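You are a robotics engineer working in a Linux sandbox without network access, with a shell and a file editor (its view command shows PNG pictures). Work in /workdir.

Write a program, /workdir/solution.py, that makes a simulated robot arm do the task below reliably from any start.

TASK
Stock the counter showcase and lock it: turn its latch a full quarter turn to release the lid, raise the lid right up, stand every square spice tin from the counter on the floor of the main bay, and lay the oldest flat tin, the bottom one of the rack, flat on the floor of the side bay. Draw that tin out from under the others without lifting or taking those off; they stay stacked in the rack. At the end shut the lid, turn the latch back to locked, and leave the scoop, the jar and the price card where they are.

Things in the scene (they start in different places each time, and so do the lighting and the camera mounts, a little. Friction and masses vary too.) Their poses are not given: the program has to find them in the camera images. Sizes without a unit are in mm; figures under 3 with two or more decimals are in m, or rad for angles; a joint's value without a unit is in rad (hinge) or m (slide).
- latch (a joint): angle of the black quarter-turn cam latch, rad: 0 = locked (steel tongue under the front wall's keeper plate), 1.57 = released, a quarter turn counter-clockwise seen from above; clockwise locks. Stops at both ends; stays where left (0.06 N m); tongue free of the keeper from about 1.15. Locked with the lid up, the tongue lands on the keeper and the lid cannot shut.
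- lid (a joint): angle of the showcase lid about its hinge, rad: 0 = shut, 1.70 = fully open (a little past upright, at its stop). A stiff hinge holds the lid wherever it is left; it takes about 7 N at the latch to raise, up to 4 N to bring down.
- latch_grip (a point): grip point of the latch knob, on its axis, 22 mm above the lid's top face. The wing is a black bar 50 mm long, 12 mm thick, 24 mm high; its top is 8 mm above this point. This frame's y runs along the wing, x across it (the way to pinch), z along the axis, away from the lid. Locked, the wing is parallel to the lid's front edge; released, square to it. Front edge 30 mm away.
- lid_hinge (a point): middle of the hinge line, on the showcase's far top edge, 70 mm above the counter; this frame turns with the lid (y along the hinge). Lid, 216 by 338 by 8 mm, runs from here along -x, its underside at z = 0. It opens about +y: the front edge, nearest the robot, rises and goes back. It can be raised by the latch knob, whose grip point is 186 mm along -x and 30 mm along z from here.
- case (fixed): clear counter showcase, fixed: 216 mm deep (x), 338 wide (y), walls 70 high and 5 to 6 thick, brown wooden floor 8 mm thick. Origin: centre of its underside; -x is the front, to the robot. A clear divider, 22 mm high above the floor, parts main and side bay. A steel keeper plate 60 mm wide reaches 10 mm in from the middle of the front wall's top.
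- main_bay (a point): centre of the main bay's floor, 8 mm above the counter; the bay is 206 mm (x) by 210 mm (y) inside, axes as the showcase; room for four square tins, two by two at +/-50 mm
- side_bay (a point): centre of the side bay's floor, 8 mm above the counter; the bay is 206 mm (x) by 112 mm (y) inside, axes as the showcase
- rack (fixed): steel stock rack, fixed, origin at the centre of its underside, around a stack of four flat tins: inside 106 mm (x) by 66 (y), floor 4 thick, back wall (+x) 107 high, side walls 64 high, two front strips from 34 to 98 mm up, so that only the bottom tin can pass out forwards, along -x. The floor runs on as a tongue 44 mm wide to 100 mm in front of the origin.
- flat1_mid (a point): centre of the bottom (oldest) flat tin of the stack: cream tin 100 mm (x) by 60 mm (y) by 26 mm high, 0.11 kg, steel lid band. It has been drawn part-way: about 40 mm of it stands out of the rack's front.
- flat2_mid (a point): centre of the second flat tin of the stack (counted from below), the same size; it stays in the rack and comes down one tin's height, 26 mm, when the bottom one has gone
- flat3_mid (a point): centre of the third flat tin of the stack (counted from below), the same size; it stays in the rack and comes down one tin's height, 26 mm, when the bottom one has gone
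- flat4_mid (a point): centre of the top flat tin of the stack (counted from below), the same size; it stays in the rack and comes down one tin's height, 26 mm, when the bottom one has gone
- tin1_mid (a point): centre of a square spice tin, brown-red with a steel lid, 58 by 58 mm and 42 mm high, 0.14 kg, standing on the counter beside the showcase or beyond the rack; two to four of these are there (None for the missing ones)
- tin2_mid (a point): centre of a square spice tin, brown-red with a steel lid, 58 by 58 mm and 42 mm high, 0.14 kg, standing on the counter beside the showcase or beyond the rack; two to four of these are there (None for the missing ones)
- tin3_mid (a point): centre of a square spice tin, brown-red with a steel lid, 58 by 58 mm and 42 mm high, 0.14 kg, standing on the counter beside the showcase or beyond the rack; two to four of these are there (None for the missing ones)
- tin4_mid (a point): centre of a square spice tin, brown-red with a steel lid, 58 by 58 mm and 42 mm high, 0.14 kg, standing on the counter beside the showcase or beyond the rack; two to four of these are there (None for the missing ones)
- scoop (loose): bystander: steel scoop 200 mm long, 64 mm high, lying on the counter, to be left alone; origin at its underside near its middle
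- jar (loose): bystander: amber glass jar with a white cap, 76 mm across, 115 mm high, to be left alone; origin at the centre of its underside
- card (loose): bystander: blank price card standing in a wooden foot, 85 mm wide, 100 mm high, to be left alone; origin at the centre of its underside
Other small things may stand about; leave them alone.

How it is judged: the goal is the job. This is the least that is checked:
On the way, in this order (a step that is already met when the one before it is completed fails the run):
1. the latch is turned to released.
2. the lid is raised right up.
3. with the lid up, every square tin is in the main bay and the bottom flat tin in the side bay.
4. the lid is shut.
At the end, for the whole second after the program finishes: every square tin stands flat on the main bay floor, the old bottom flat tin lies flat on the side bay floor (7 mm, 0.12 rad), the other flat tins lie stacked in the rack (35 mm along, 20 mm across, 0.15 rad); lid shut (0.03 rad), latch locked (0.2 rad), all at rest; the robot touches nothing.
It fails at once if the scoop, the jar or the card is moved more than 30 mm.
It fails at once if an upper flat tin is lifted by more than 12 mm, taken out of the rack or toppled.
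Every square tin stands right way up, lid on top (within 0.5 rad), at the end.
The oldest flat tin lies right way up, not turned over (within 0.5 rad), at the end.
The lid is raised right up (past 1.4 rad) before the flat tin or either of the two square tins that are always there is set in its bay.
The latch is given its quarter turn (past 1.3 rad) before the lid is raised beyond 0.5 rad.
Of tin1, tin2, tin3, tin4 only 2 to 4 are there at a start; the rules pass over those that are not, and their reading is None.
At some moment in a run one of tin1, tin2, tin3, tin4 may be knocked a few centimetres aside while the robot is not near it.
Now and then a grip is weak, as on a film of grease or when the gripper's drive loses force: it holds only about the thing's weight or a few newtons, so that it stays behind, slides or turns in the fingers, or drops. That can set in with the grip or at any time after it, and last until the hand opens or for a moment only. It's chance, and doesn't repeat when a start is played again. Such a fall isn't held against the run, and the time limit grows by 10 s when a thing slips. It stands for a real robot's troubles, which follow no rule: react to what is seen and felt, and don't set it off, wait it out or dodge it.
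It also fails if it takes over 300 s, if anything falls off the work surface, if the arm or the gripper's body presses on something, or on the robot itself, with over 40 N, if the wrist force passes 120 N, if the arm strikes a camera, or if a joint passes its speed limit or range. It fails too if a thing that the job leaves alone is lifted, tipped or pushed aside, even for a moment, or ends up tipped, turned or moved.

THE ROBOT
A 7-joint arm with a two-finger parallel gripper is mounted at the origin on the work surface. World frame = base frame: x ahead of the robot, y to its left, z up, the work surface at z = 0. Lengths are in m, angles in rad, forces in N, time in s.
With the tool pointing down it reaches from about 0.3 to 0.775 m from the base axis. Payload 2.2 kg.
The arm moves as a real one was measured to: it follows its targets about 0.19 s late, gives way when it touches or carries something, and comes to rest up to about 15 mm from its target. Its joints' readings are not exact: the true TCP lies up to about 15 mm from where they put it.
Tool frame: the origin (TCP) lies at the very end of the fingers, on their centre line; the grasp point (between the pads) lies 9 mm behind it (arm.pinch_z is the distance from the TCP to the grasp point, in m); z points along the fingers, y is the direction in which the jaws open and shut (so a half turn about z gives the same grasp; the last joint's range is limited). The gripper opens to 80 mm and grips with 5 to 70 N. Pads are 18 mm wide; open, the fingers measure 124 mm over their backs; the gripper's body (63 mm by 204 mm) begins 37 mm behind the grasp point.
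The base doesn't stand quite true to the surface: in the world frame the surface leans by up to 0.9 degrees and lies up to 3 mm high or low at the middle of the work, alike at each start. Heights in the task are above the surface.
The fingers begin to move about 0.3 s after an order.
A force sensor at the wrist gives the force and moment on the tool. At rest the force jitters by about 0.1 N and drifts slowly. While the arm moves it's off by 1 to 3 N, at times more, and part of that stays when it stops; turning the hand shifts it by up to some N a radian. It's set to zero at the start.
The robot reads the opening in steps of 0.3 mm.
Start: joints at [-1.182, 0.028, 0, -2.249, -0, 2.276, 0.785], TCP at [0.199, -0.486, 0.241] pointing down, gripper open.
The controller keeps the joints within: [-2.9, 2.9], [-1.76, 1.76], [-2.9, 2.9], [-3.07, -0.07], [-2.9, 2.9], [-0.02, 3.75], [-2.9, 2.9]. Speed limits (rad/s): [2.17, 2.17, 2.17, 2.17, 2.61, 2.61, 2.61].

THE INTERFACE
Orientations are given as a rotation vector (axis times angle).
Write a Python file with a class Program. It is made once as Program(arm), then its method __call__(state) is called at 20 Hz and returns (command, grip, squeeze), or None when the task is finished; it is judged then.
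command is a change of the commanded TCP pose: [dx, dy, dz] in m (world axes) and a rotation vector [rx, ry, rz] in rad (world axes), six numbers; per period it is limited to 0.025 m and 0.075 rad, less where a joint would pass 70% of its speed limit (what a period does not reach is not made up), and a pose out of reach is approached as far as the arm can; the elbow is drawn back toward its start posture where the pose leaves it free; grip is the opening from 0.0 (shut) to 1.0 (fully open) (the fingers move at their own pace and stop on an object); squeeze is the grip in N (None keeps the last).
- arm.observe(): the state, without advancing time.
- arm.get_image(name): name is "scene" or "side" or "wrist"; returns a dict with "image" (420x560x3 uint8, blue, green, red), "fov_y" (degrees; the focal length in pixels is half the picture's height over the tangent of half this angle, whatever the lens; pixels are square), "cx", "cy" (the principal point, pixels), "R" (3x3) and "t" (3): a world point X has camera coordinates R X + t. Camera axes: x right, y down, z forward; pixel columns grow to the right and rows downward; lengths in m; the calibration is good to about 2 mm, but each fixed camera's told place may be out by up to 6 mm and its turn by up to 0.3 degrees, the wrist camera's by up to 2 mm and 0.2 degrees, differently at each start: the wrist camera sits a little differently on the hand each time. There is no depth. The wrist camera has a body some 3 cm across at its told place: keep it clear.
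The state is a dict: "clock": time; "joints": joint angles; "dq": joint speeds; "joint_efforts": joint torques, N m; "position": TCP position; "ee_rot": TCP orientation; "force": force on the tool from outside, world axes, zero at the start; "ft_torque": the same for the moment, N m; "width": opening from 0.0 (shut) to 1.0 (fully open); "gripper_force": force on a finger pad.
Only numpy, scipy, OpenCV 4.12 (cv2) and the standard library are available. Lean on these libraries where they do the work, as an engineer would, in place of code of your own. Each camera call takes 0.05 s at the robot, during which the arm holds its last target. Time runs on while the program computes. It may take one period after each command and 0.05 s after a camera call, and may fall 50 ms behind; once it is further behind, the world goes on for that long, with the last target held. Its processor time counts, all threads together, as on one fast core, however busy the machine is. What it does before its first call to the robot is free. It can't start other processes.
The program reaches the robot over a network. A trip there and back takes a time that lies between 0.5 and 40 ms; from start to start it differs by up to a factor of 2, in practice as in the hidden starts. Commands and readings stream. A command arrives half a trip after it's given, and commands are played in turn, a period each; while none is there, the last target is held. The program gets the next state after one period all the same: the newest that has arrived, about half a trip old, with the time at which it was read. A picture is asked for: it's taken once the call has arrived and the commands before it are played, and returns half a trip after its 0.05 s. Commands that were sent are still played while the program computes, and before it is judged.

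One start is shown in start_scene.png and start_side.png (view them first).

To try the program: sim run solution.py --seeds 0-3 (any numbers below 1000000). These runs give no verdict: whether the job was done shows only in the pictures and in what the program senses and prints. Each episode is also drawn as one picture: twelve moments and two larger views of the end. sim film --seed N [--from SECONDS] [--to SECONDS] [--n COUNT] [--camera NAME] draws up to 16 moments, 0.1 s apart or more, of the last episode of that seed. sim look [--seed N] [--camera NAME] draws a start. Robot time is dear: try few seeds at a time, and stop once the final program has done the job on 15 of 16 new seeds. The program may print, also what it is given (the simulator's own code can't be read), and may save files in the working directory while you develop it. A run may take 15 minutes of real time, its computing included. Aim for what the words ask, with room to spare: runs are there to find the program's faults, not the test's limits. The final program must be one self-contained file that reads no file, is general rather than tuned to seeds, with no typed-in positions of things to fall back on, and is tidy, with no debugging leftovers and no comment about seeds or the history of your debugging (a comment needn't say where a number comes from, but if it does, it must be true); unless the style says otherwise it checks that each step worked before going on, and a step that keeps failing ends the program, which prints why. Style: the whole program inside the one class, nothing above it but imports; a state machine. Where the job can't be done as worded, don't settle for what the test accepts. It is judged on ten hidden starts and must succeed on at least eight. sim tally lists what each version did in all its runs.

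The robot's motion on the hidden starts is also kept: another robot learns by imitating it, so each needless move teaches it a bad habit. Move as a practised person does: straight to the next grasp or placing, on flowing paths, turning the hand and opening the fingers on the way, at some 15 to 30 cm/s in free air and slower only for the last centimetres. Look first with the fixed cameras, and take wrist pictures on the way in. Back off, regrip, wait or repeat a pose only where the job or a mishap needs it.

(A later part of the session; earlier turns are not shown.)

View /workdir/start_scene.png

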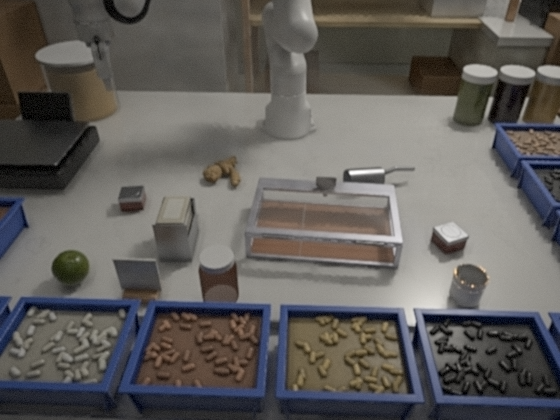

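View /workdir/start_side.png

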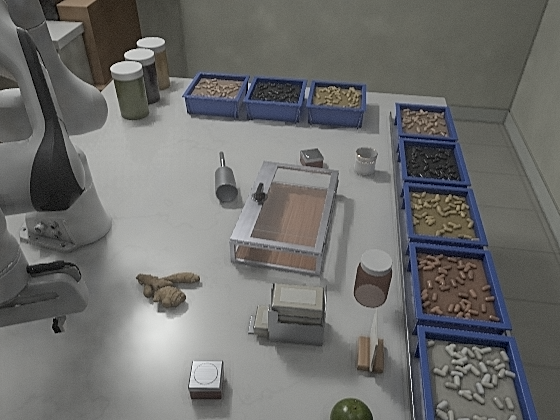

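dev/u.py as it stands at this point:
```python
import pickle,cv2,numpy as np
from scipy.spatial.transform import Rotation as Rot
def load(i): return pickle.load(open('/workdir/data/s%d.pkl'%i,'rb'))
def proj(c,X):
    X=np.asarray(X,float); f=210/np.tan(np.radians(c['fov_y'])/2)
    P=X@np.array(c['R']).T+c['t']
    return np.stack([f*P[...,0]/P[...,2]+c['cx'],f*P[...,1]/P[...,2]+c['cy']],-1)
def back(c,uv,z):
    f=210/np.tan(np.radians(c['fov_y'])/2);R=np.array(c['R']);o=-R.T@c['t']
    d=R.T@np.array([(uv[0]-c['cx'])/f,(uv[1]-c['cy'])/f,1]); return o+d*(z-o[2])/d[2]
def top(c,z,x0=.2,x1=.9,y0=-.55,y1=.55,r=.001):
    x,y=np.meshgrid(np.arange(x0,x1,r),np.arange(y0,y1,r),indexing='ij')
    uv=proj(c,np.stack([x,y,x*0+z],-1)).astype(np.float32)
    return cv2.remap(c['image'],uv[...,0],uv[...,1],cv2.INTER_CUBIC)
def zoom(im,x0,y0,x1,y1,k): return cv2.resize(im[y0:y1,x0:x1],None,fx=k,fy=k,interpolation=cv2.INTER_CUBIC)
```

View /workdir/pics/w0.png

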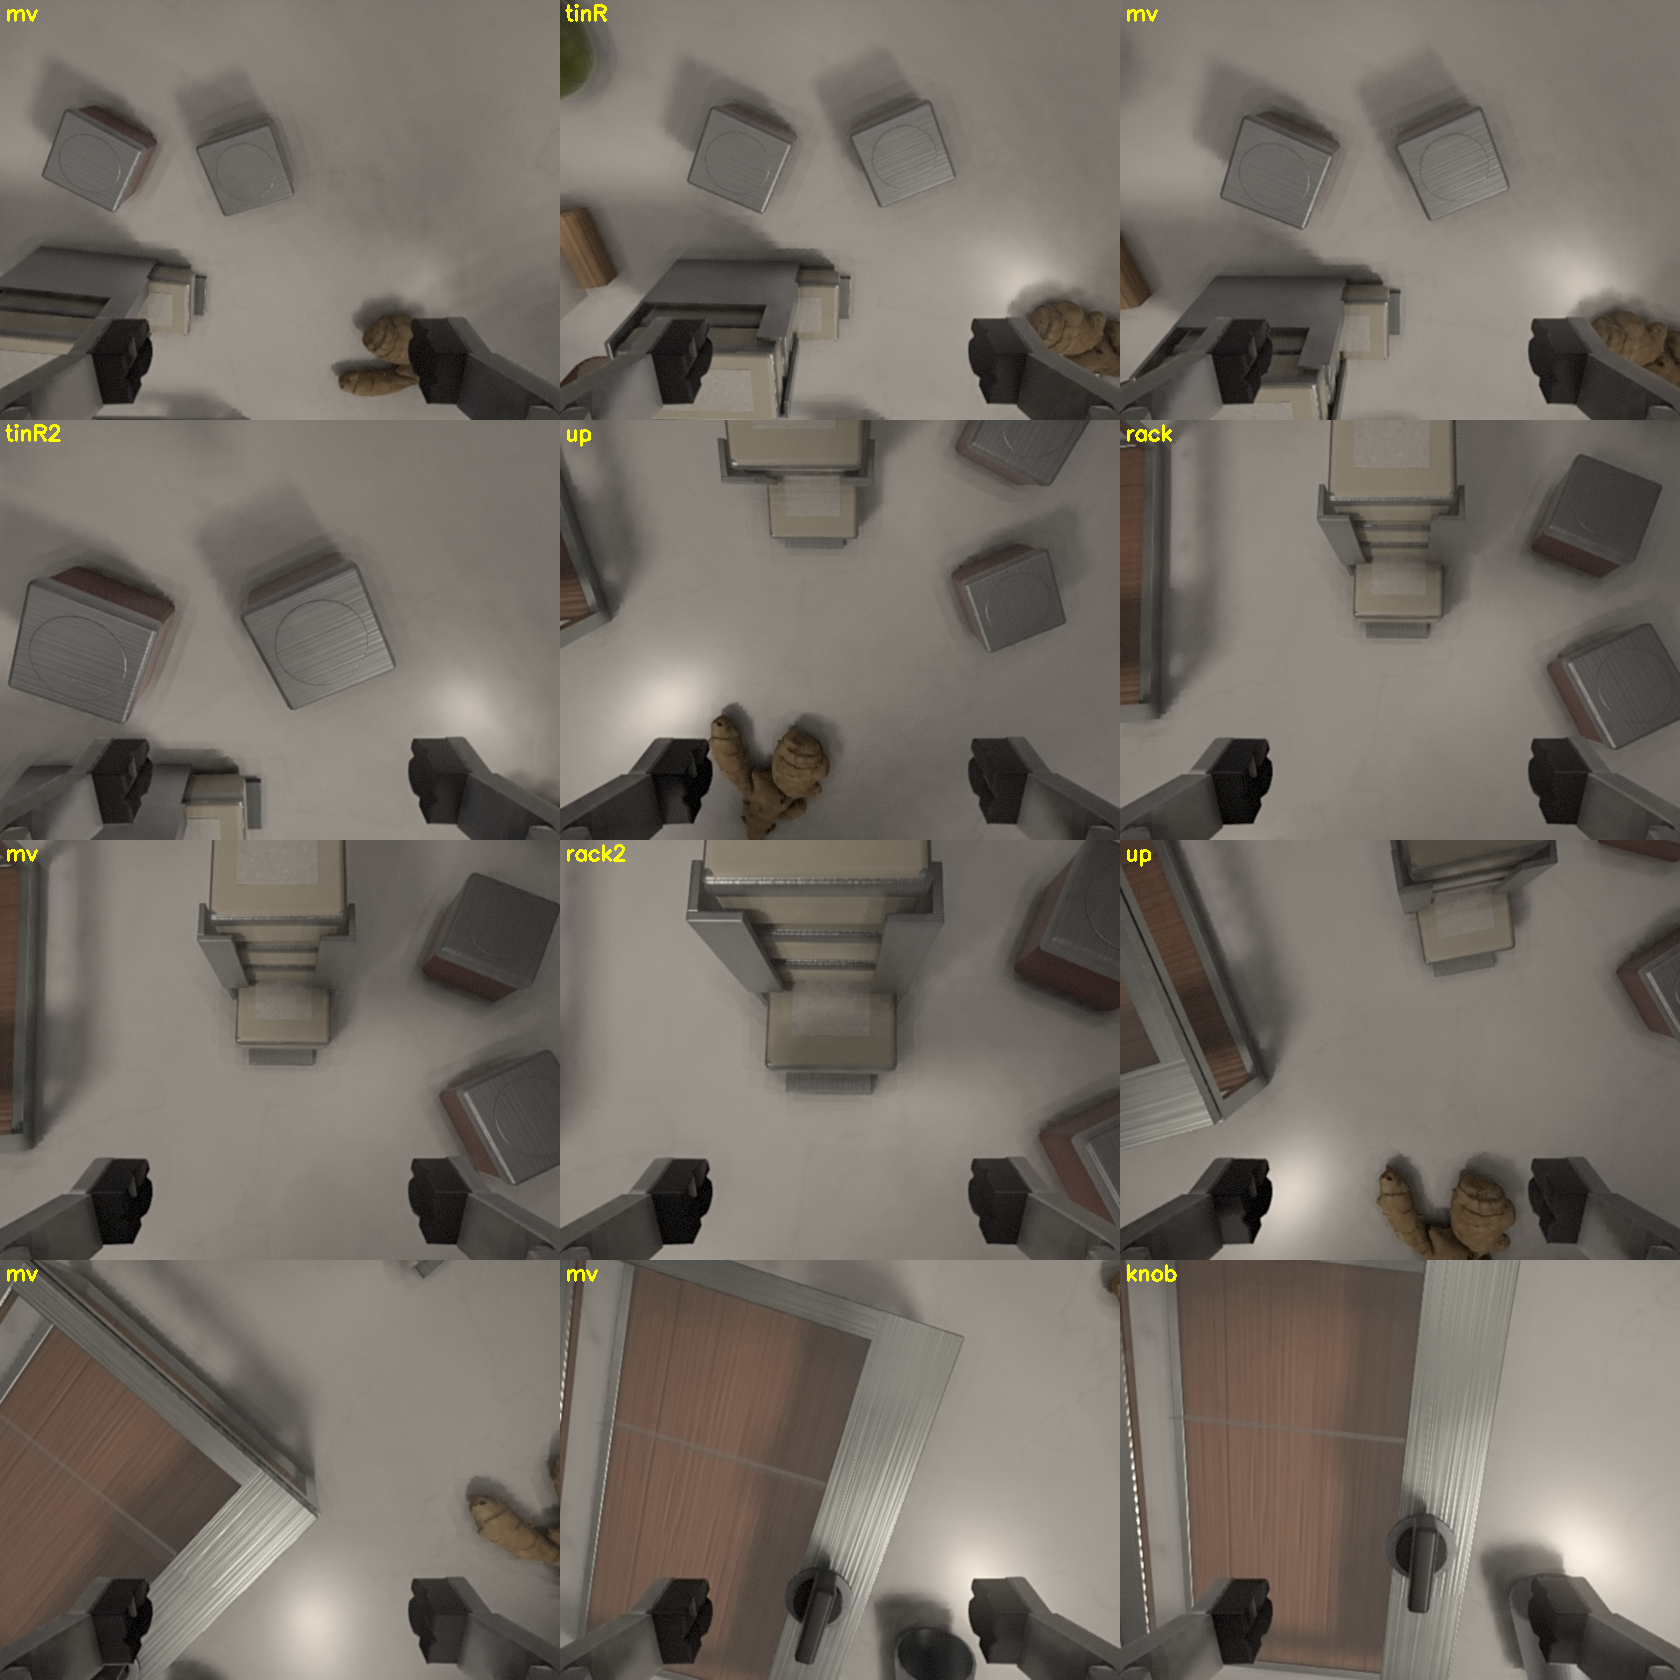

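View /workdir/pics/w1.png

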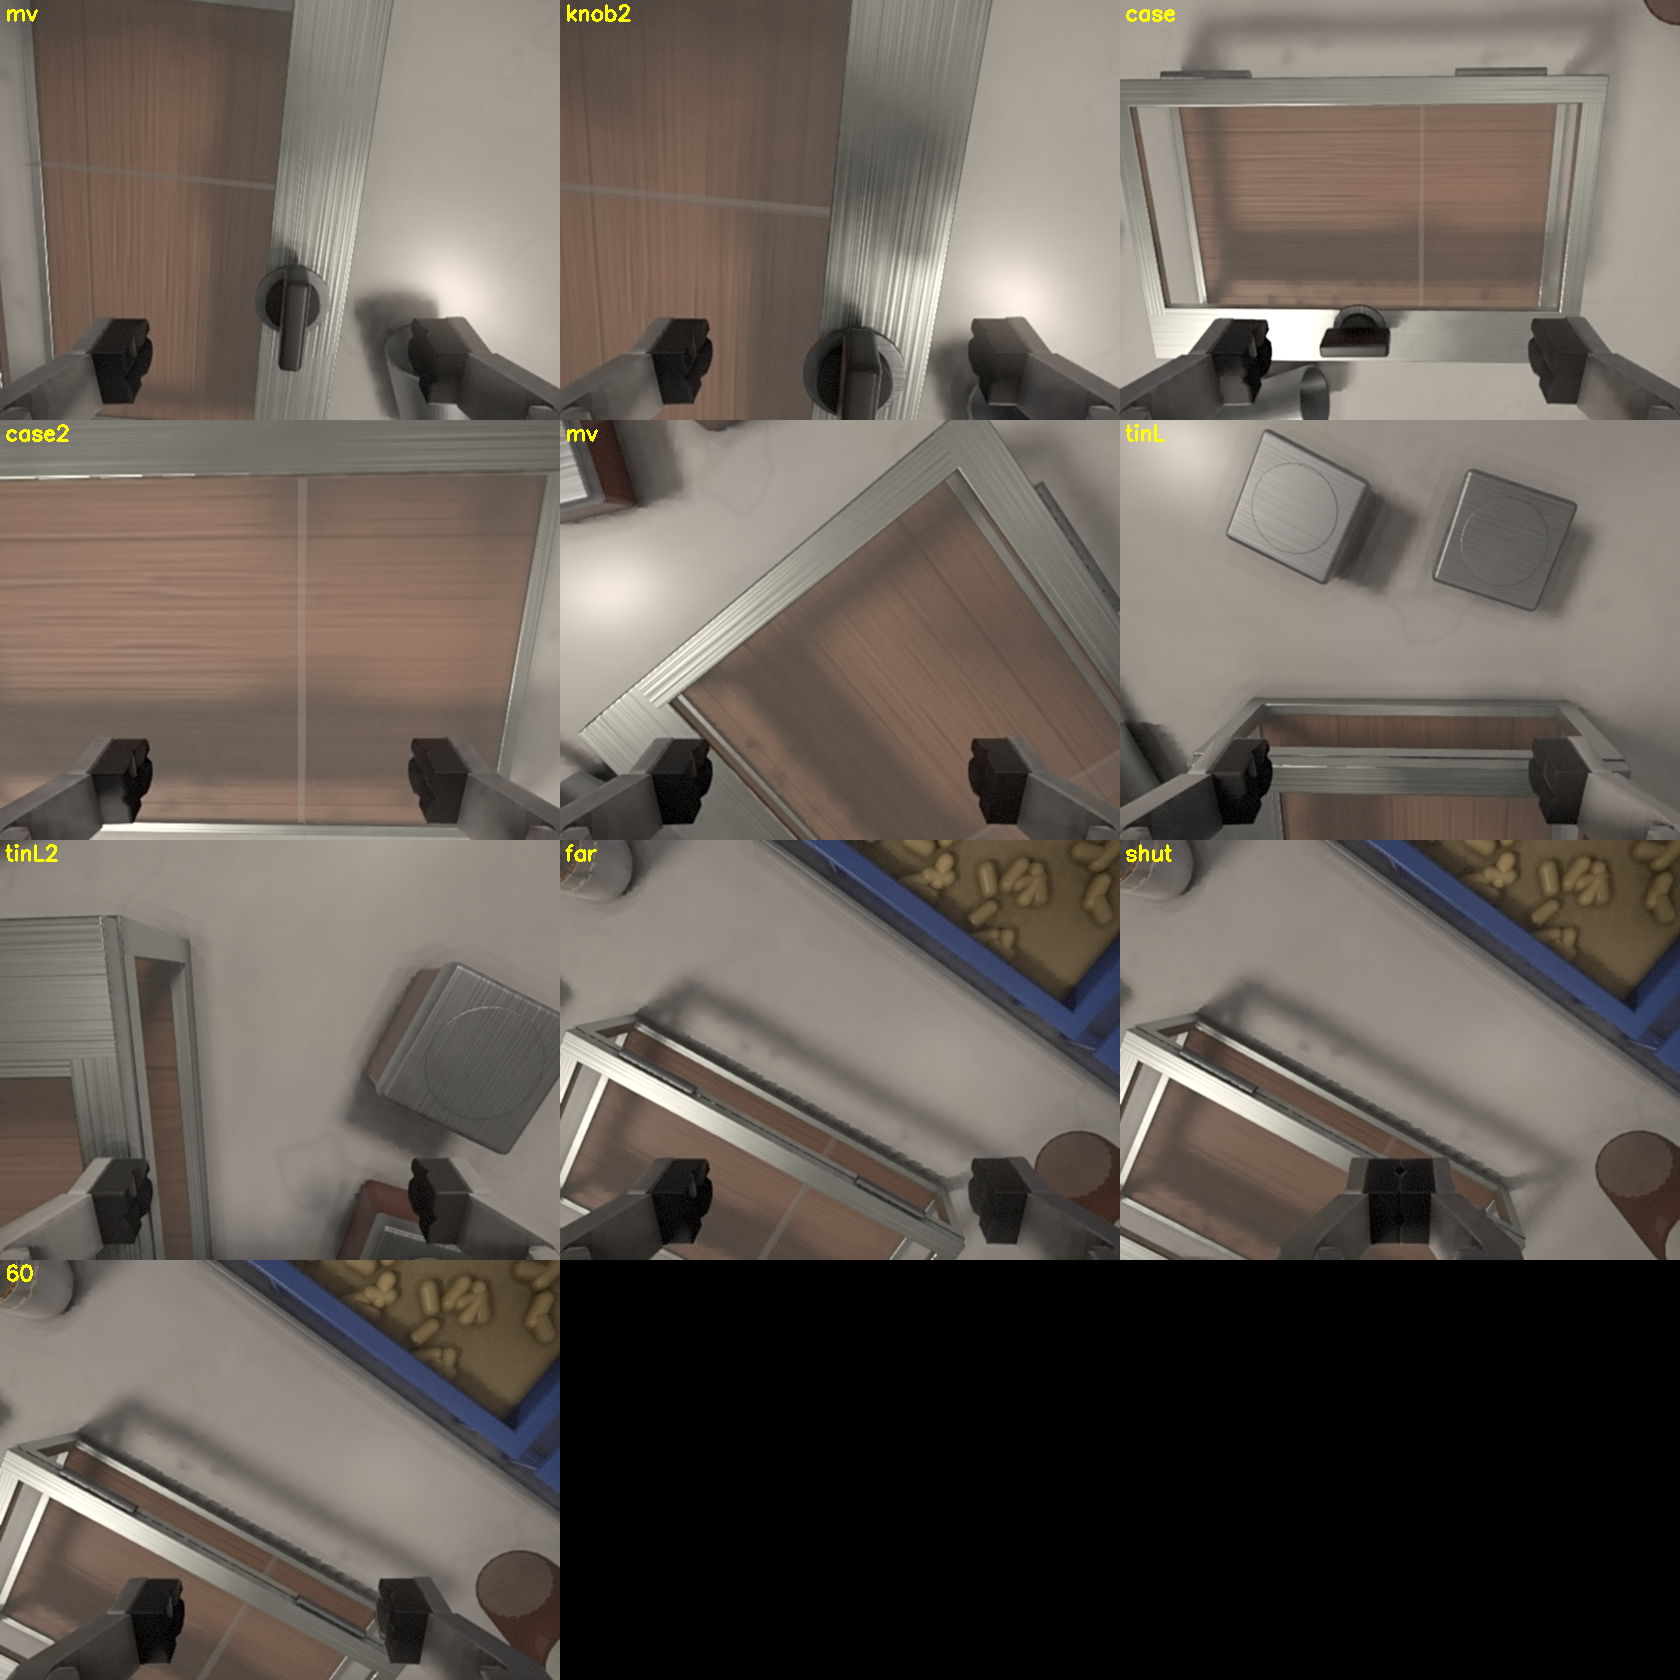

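```bash
cd /workdir/dev; cat >> u.py <<'E'
DH=[(0,.333,0),(0,0,-np.pi/2),(0,.316,np.pi/2),(.0825,0,np.pi/2),(-.0825,.384,-np.pi/2),(0,0,np.pi/2),(.088,0,np.pi/2)]
def fk(q,L=.107+.1034+.0088):
    T=np.eye(4);Z=[];O=[]
    for (a,d,al),t in zip(DH,q):
        c,s,ca,sa=np.cos(t),np.sin(t),np.cos(al),np.sin(al)
        T=T@np.array([[c,-s,0,a],[s*ca,c*ca,-sa,-d*sa],[s*sa,c*sa,ca,d*ca],[0,0,0,1]]);Z.append(T[:3,2]);O.append(T[:3,3])
    p=T[:3,3]+L*T[:3,2];R=T[:3,:3]@Rot.from_euler('z',-np.pi/4).as_matrix()
    Z=np.array(Z);O=np.array(O)
    return p,R,np.vstack([np.cross(Z,p-O).T,Z.T])
E
python3 - <<'E'
from u import *
log,pics=pickle.load(open('../data/exp1.pkl','rb'))
for st,p,r,g in log[::40]:
    P,R,J=fk(st['joints'])
    print('%.1f'%st['clock'],np.round(st['joints'],2),np.round(R.T@(st['position']-P)*1000,2),np.round((Rot.from_matrix(R).inv()*Rot.from_rotvec(st['ee_rot'])).as_rotvec(),4))
W={t:c for t,n,c,a,b in pics if n=='wrist'}
cv2.imwrite('../pics/a.png',np.vstack([np.hstack([zoom(W['tinR2']['image'],220,110,420,310,4),zoom(W['rack2']['image'],170,90,370,290,4)]),np.hstack([zoom(W['knob']['image'],200,200,400,400,4),zoom(W['tinL']['image'],80,0,280,200,4)])]))
S=[(t,n,c) for t,n,c,a,b in pics if n!='wrist']
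cv2.imwrite('../pics/b.png',np.vstack([np.hstack([c['image'] for t,n,c in S[2:] if n==k][:3]) for k in('scene','side')]+[np.hstack([S[-4][2]['image'],S[-2][2]['image'],S[-1][2]['image']])]))
E
```

View /workdir/pics/a.png

View /workdir/pics/b.png

```text
0.0 [-1.18  0.03  0.   -2.25  0.    2.28  0.79] [ 0. -0.  0.] [ 0. -0.  0.]
2.3 [-0.78  0.31  0.16 -1.98 -0.04  2.29  1.73] [-0. -0. -0.] [ 0. -0.  0.]
4.4 [-0.71  0.4   0.07 -1.98 -0.04  2.36  1.75] [-0. -0.  0.] [ 0. -0.  0.]
6.7 [-0.69  0.46  0.04 -2.   -0.04  2.44  1.71] [-0. -0. -0.] [ 0. -0.  0.]
8.7 [-0.71  0.1   0.2  -2.3  -0.04  2.41  0.33] [ 0. -0.  0.] [0. 0. 0.]
10.8 [-0.63  0.08  0.14 -2.5   0.46  2.82 -0.12] [ 0. -0.  0.] [0. 0. 0.]
12.9 [-0.63  0.11  0.21 -2.51  1.42  2.94 -1.01] [ 0. -0.  0.] [0. 0. 0.]
15.1 [-0.46  0.36  0.07 -2.33  1.74  2.96 -1.33] [ 0. -0.  0.] [0. 0. 0.]
17.1 [-0.15 -0.01 -0.24 -2.53  0.11  2.64  0.49] [-0. -0.  0.] [0. 0. 0.]
19.3 [-0.1  -0.05  0.17 -2.55 -0.15  2.59  2.09] [-0. -0. -0.] [ 0. -0.  0.]
21.5 [ 0.06  0.01  0.12 -2.48 -0.19  2.52  2.49] [-0. -0. -0.] [ 0. -0.  0.]
23.9 [ 0.15  0.17  0.03 -2.48 -0.26  2.65  2.56] [-0.  0. -0.] [-0. -0.  0.]
25.9 [ 0.07  0.07  0.07 -2.25  0.01  2.45  0.84] [ 0. -0.  0.] [ 0. -0.  0.]
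27.9 [ 0.09  0.22  0.05 -2.29  0.01  2.62  0.82] [ 0. -0. -0.] [0. 0. 0.]
30.2 [ 0.1   0.33  0.05 -2.29  0.01  2.73  0.78] [ 0. -0. -0.] [0. 0. 0.]
32.3 [ 0.22  0.43  0.33 -2.01 -0.01  2.46 -0.33] [ 0. -0.  0.] [0. 0. 0.]
34.6 [ 0.31  0.48  0.25 -1.98 -0.    2.41 -0.94] [ 0.  0. -0.] [-0.  0.  0.]
36.6 [ 0.39  0.54  0.21 -1.94 -0.12  2.34 -1.77] [ 0.  0. -0.] [-0.  0.  0.]
38.7 [ 0.4   0.53 -0.09 -1.78  0.19  2.28 -1.  ] [ 0.  0. -0.] [-0.  0.  0.]
40.7 [ 0.26  0.61 -0.17 -1.45  0.22  2.15  0.19] [-0. -0.  0.] [0. 0. 0.]
43.0 [ 0.17  0.61 -0.05 -1.44  0.14  2.15  0.24] [-0. -0.  0.] [0. 0. 0.]
45.0 [ 0.13  0.61 -0.   -1.44  0.11  2.15  0.25] [ 0. -0. -0.] [0. 0. 0.]
```

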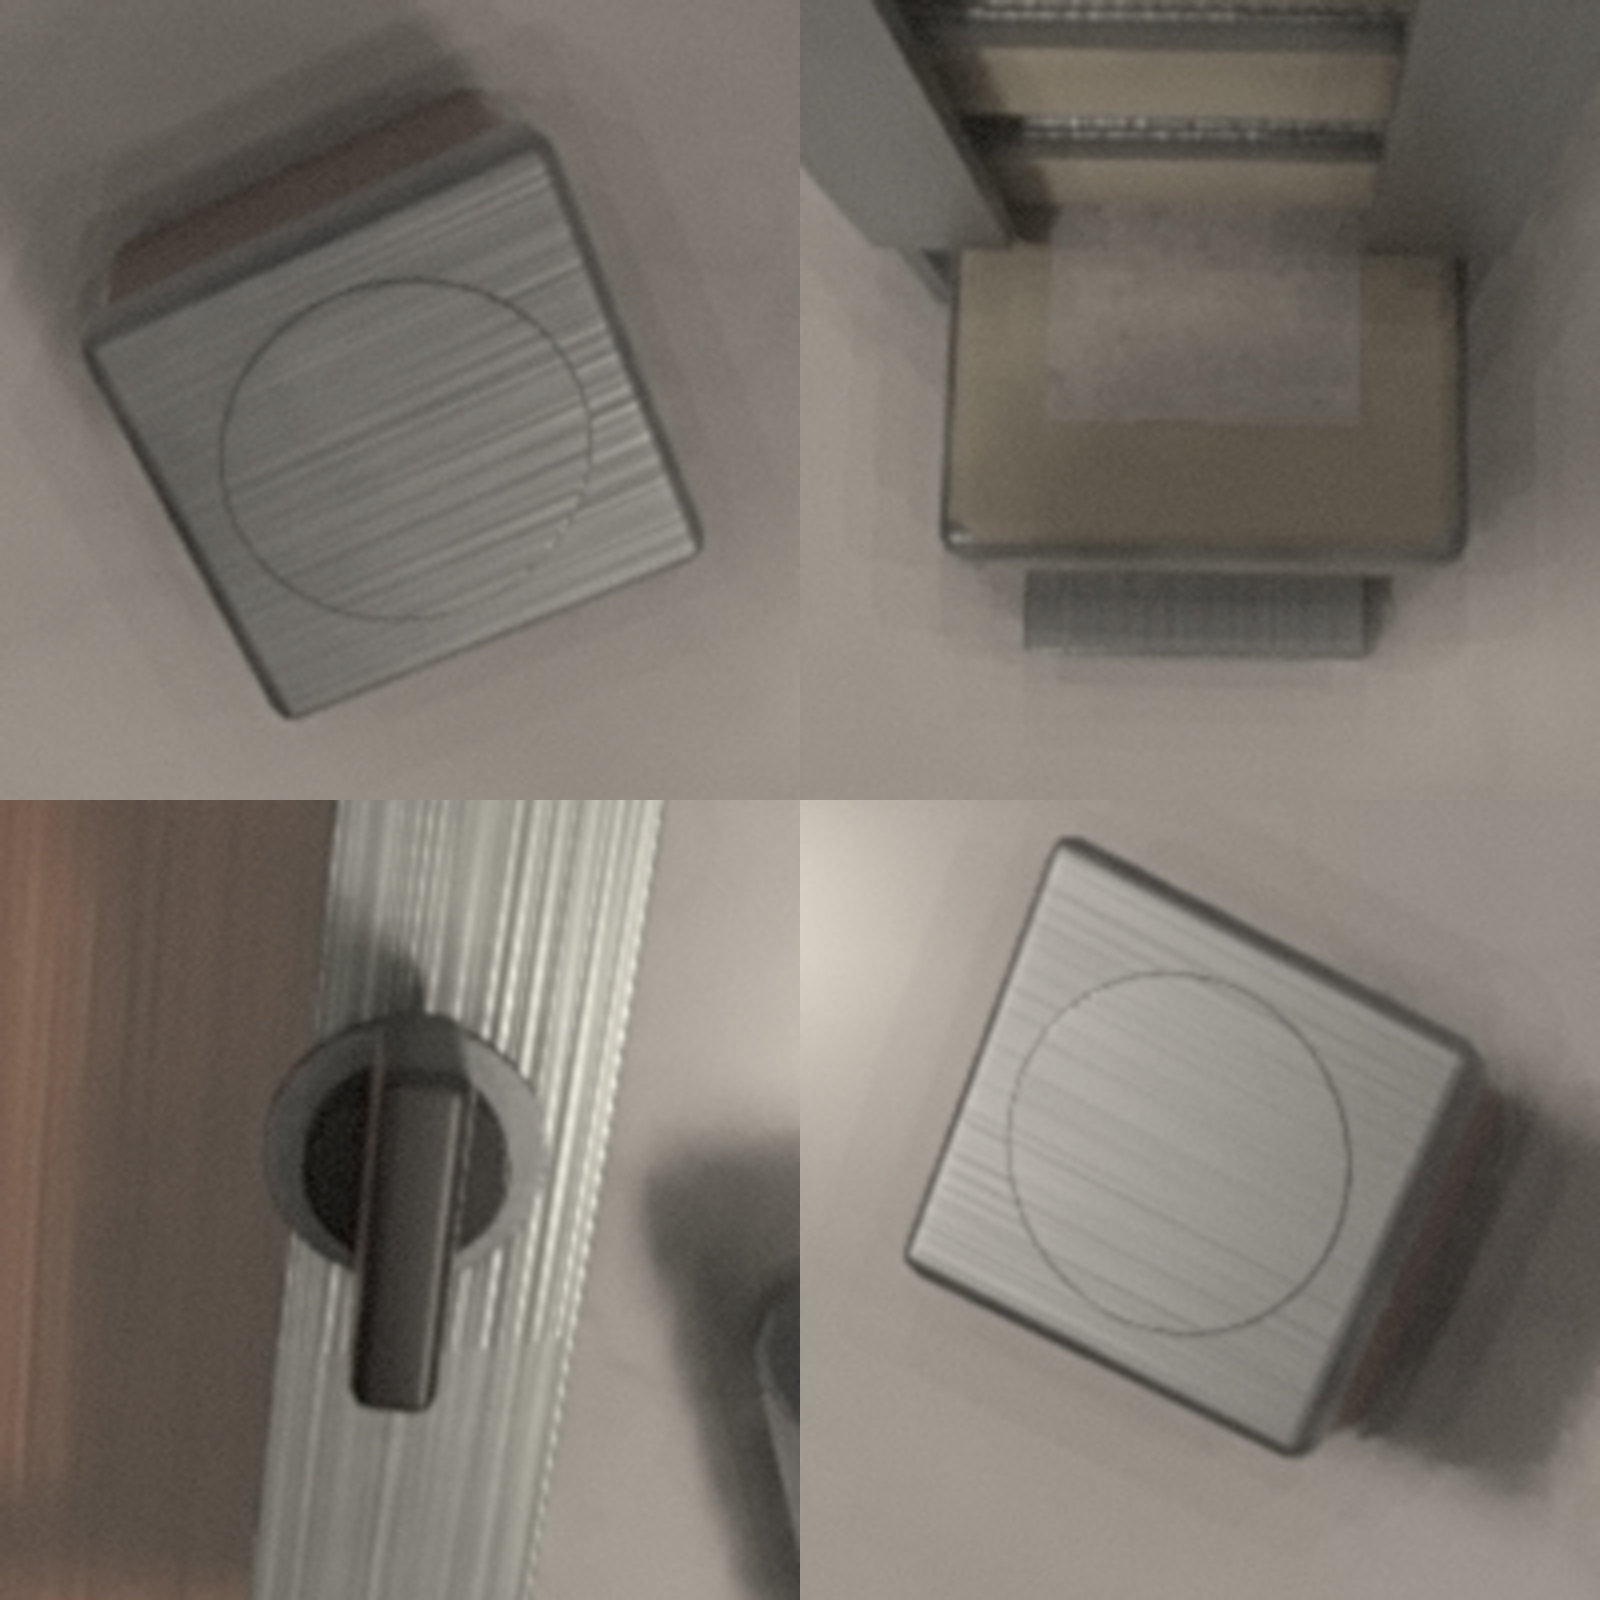

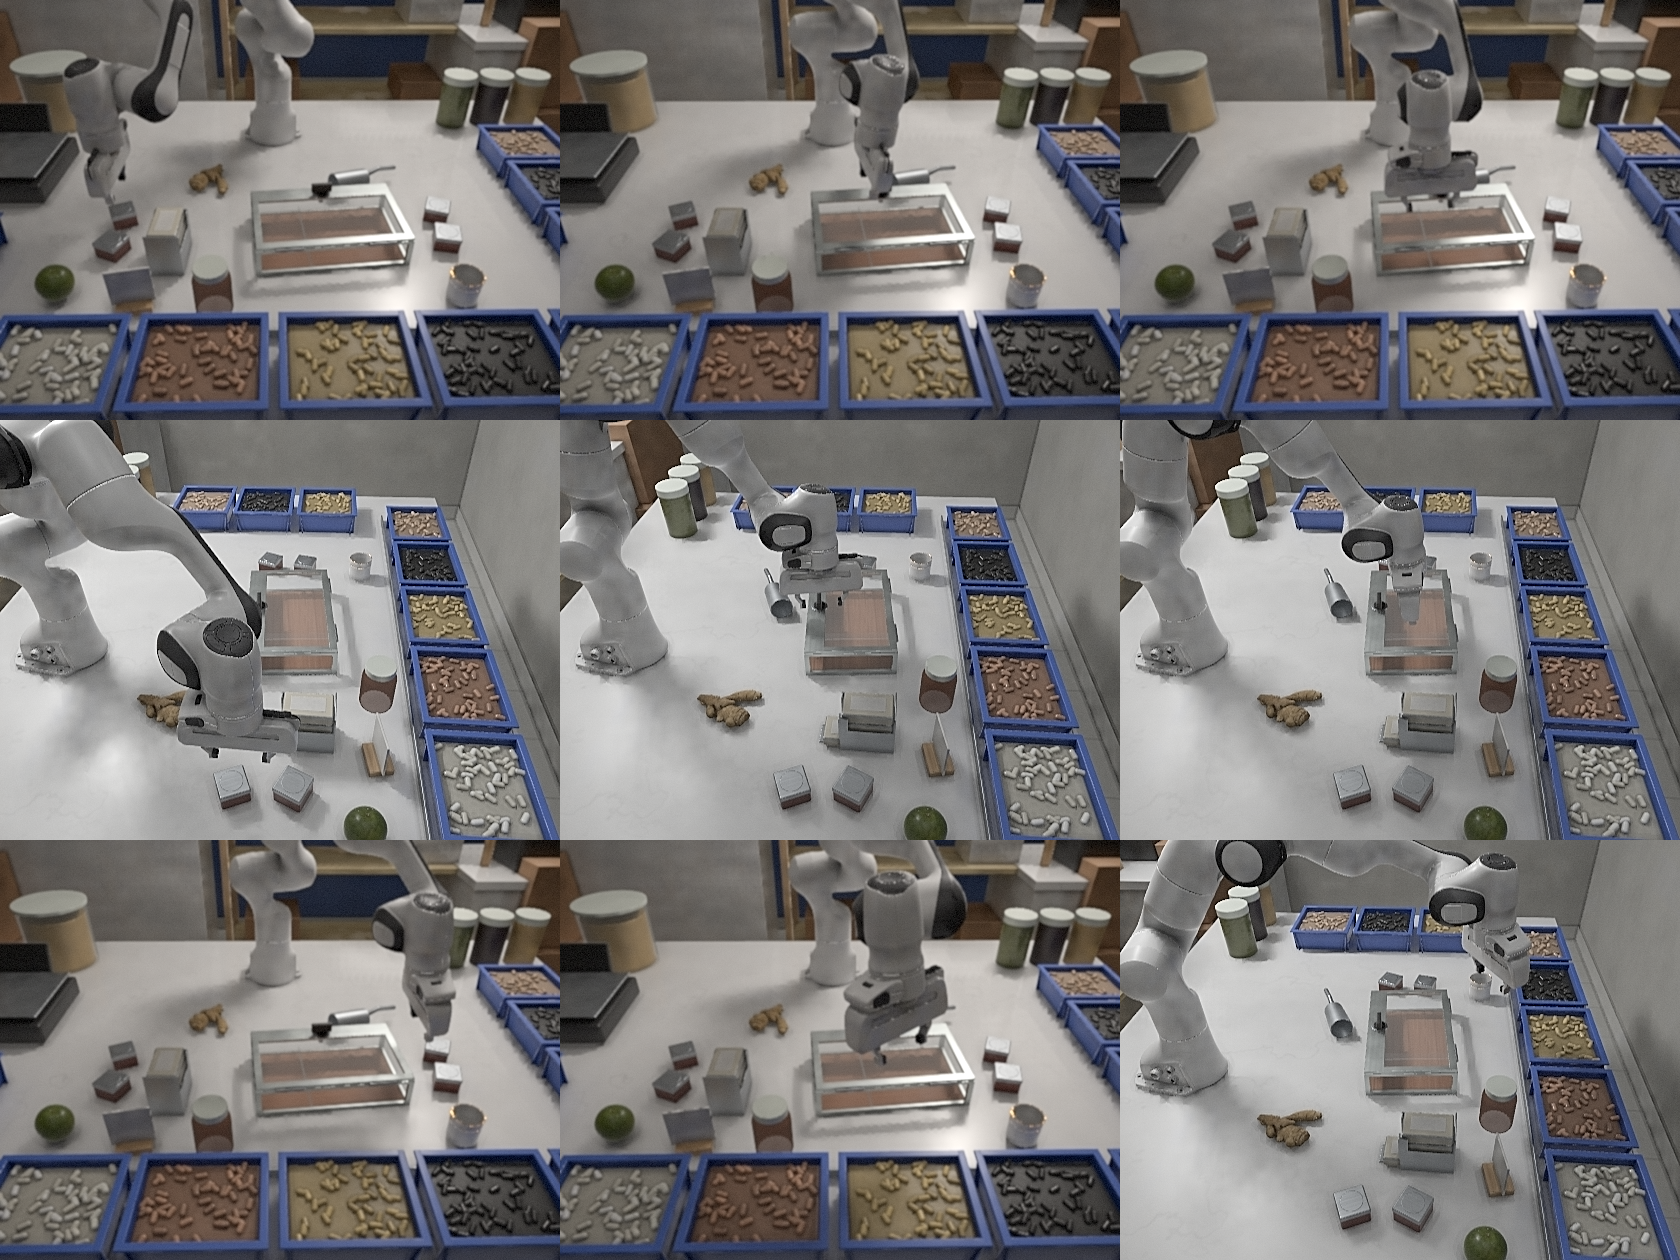

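```bash
cd /workdir/dev; cat > dist.py <<'E'
from u import *
from scipy.optimize import minimize_scalar, least_squares
from scipy.ndimage import map_coordinates
log,pics=pickle.load(open('../data/exp1.pkl','rb'))
def chains(im):
    g=cv2.GaussianBlur(cv2.cvtColor(im,cv2.COLOR_BGR2GRAY).astype(np.float32),(0,0),1.2)
    gx,gy=cv2.Sobel(g,-1,1,0)/8,cv2.Sobel(g,-1,0,1)/8
    e=cv2.Canny((gx*32).astype(np.int16),(gy*32).astype(np.int16),60,110,L2gradient=True)>0
    m=np.hypot(gx,gy);ang=np.arctan2(gy,gx);out=[]
    for a in np.arange(0,2*np.pi,np.pi/12):
        mk=e&(np.cos(ang-a)>np.cos(.22))
        n,l,st,_=cv2.connectedComponentsWithStats(mk.astype(np.uint8))
        for i in range(1,n):
            if np.hypot(st[i,2],st[i,3])>130:
                y,x=np.nonzero(l==i);nx,ny=gx[y,x]/m[y,x],gy[y,x]/m[y,x]
                A,B,C=[map_coordinates(m,[y+s*ny,x+s*nx],order=1) for s in(-1,0,1)]
                d=np.clip(.5*(A-C)/(A-2*B+C-1e-6),-1,1)
                out.append(np.c_[x+d*nx,y+d*ny])
    return out
for cam in('wrist','scene','side'):
    cs=[c for t,n,c,a,b in pics if n=='wrist' and t!='mv'] if cam=='wrist' else [load(i)[cam] for i in range(16)]
    c=cs[0];f=210/np.tan(np.radians(c['fov_y'])/2)
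    ch=[(p-[c['cx'],c['cy']])/f for c in cs for p in chains(c['image'])]
    def cost(k):
        t=0
        for p in ch:
            q=p*(1+k*(p**2).sum(1))[:,None];q=q-q.mean(0);s=np.linalg.svd(q,compute_uv=False)
            s0=np.linalg.svd(p-p.mean(0),compute_uv=False)[0]
            t+=len(p)*np.log(.02+(s[1]/s[0]*s0*f)**2/len(p))
        return t/sum(map(len,ch))
    print(cam,len(ch),[(k,round(cost(k),3)) for k in(-.1,-.05,-.025,0,.025,.05,.1,.15,.2)],minimize_scalar(cost,bounds=(-.3,.3)).x)
# lag
t=np.array([l[0]['clock'] for l in log]);P=np.array([l[0]['position'] for l in log]);C=np.array([l[1] for l in log])
m=(t>17.5)&(t<35)
def sim(d,tau):
    y=C[m][0].copy();o=[];tt=np.arange(t[m][0],t[m][-1]+.01,.005)
    U=np.stack([np.interp(tt-d,t,C[:,k]) for k in range(3)],1)
    for u in U: y=y+(u-y)*min(1,.005/tau);o.append(y)
    o=np.array(o);return np.stack([np.interp(t[m],tt,o[:,k]) for k in range(3)],1)
for d in(.05,.1,.15,.2,.25):
  print(d,[np.round(1000*(P[m]-sim(d,tau)).std(0),1).tolist() for tau in(.05,.1,.15,.2)])
E
python3 dist.py
```

```text
wrist 106 [(-0.1, np.float64(-1.575)), (-0.05, np.float64(-2.358)), (-0.025, np.float64(-2.78)), (0, np.float64(-3.111)), (0.025, np.float64(-2.866)), (0.05, np.float64(-2.459)), (0.1, np.float64(-1.787)), (0.15, np.float64(-1.286)), (0.2, np.float64(-0.901))] 0.002870972243172626
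scene 80 [(-0.1, np.float64(-2.989)), (-0.05, np.float64(-3.084)), (-0.025, np.float64(-3.086)), (0, np.float64(-3.06)), (0.025, np.float64(-3.013)), (0.05, np.float64(-2.948)), (0.1, np.float64(-2.789)), (0.15, np.float64(-2.613)), (0.2, np.float64(-2.437))] -0.036029875217906356
side 18 [(-0.1, np.float64(-1.824)), (-0.05, np.float64(-2.336)), (-0.025, np.float64(-2.616)), (0, np.float64(-2.794)), (0.025, np.float64(-2.662)), (0.05, np.float64(-2.401)), (0.1, np.float64(-1.947)), (0.15, np.float64(-1.6)), (0.2, np.float64(-1.325))] 0.0020916516202943228
0.05 [[3.5, 10.6, 10.8], [3.2, 7.7, 8.6], [3.0, 5.1, 6.4], [3.2, 3.0, 4.6]]
0.1 [[3.1, 7.7, 8.6], [3.0, 4.9, 6.3], [3.1, 2.5, 4.4], [3.5, 2.2, 3.0]]
0.15 [[3.0, 4.8, 6.3], [3.1, 2.2, 4.2], [3.4, 1.7, 2.7], [3.9, 4.1, 2.7]]
0.2 [[3.1, 2.0, 4.2], [3.4, 1.5, 2.5], [3.9, 4.0, 2.5], [4.5, 6.7, 4.0]]
0.25 [[3.4, 1.5, 2.5], [3.9, 4.1, 2.5], [4.5, 6.8, 4.0], [5.1, 9.4, 5.9]]
```

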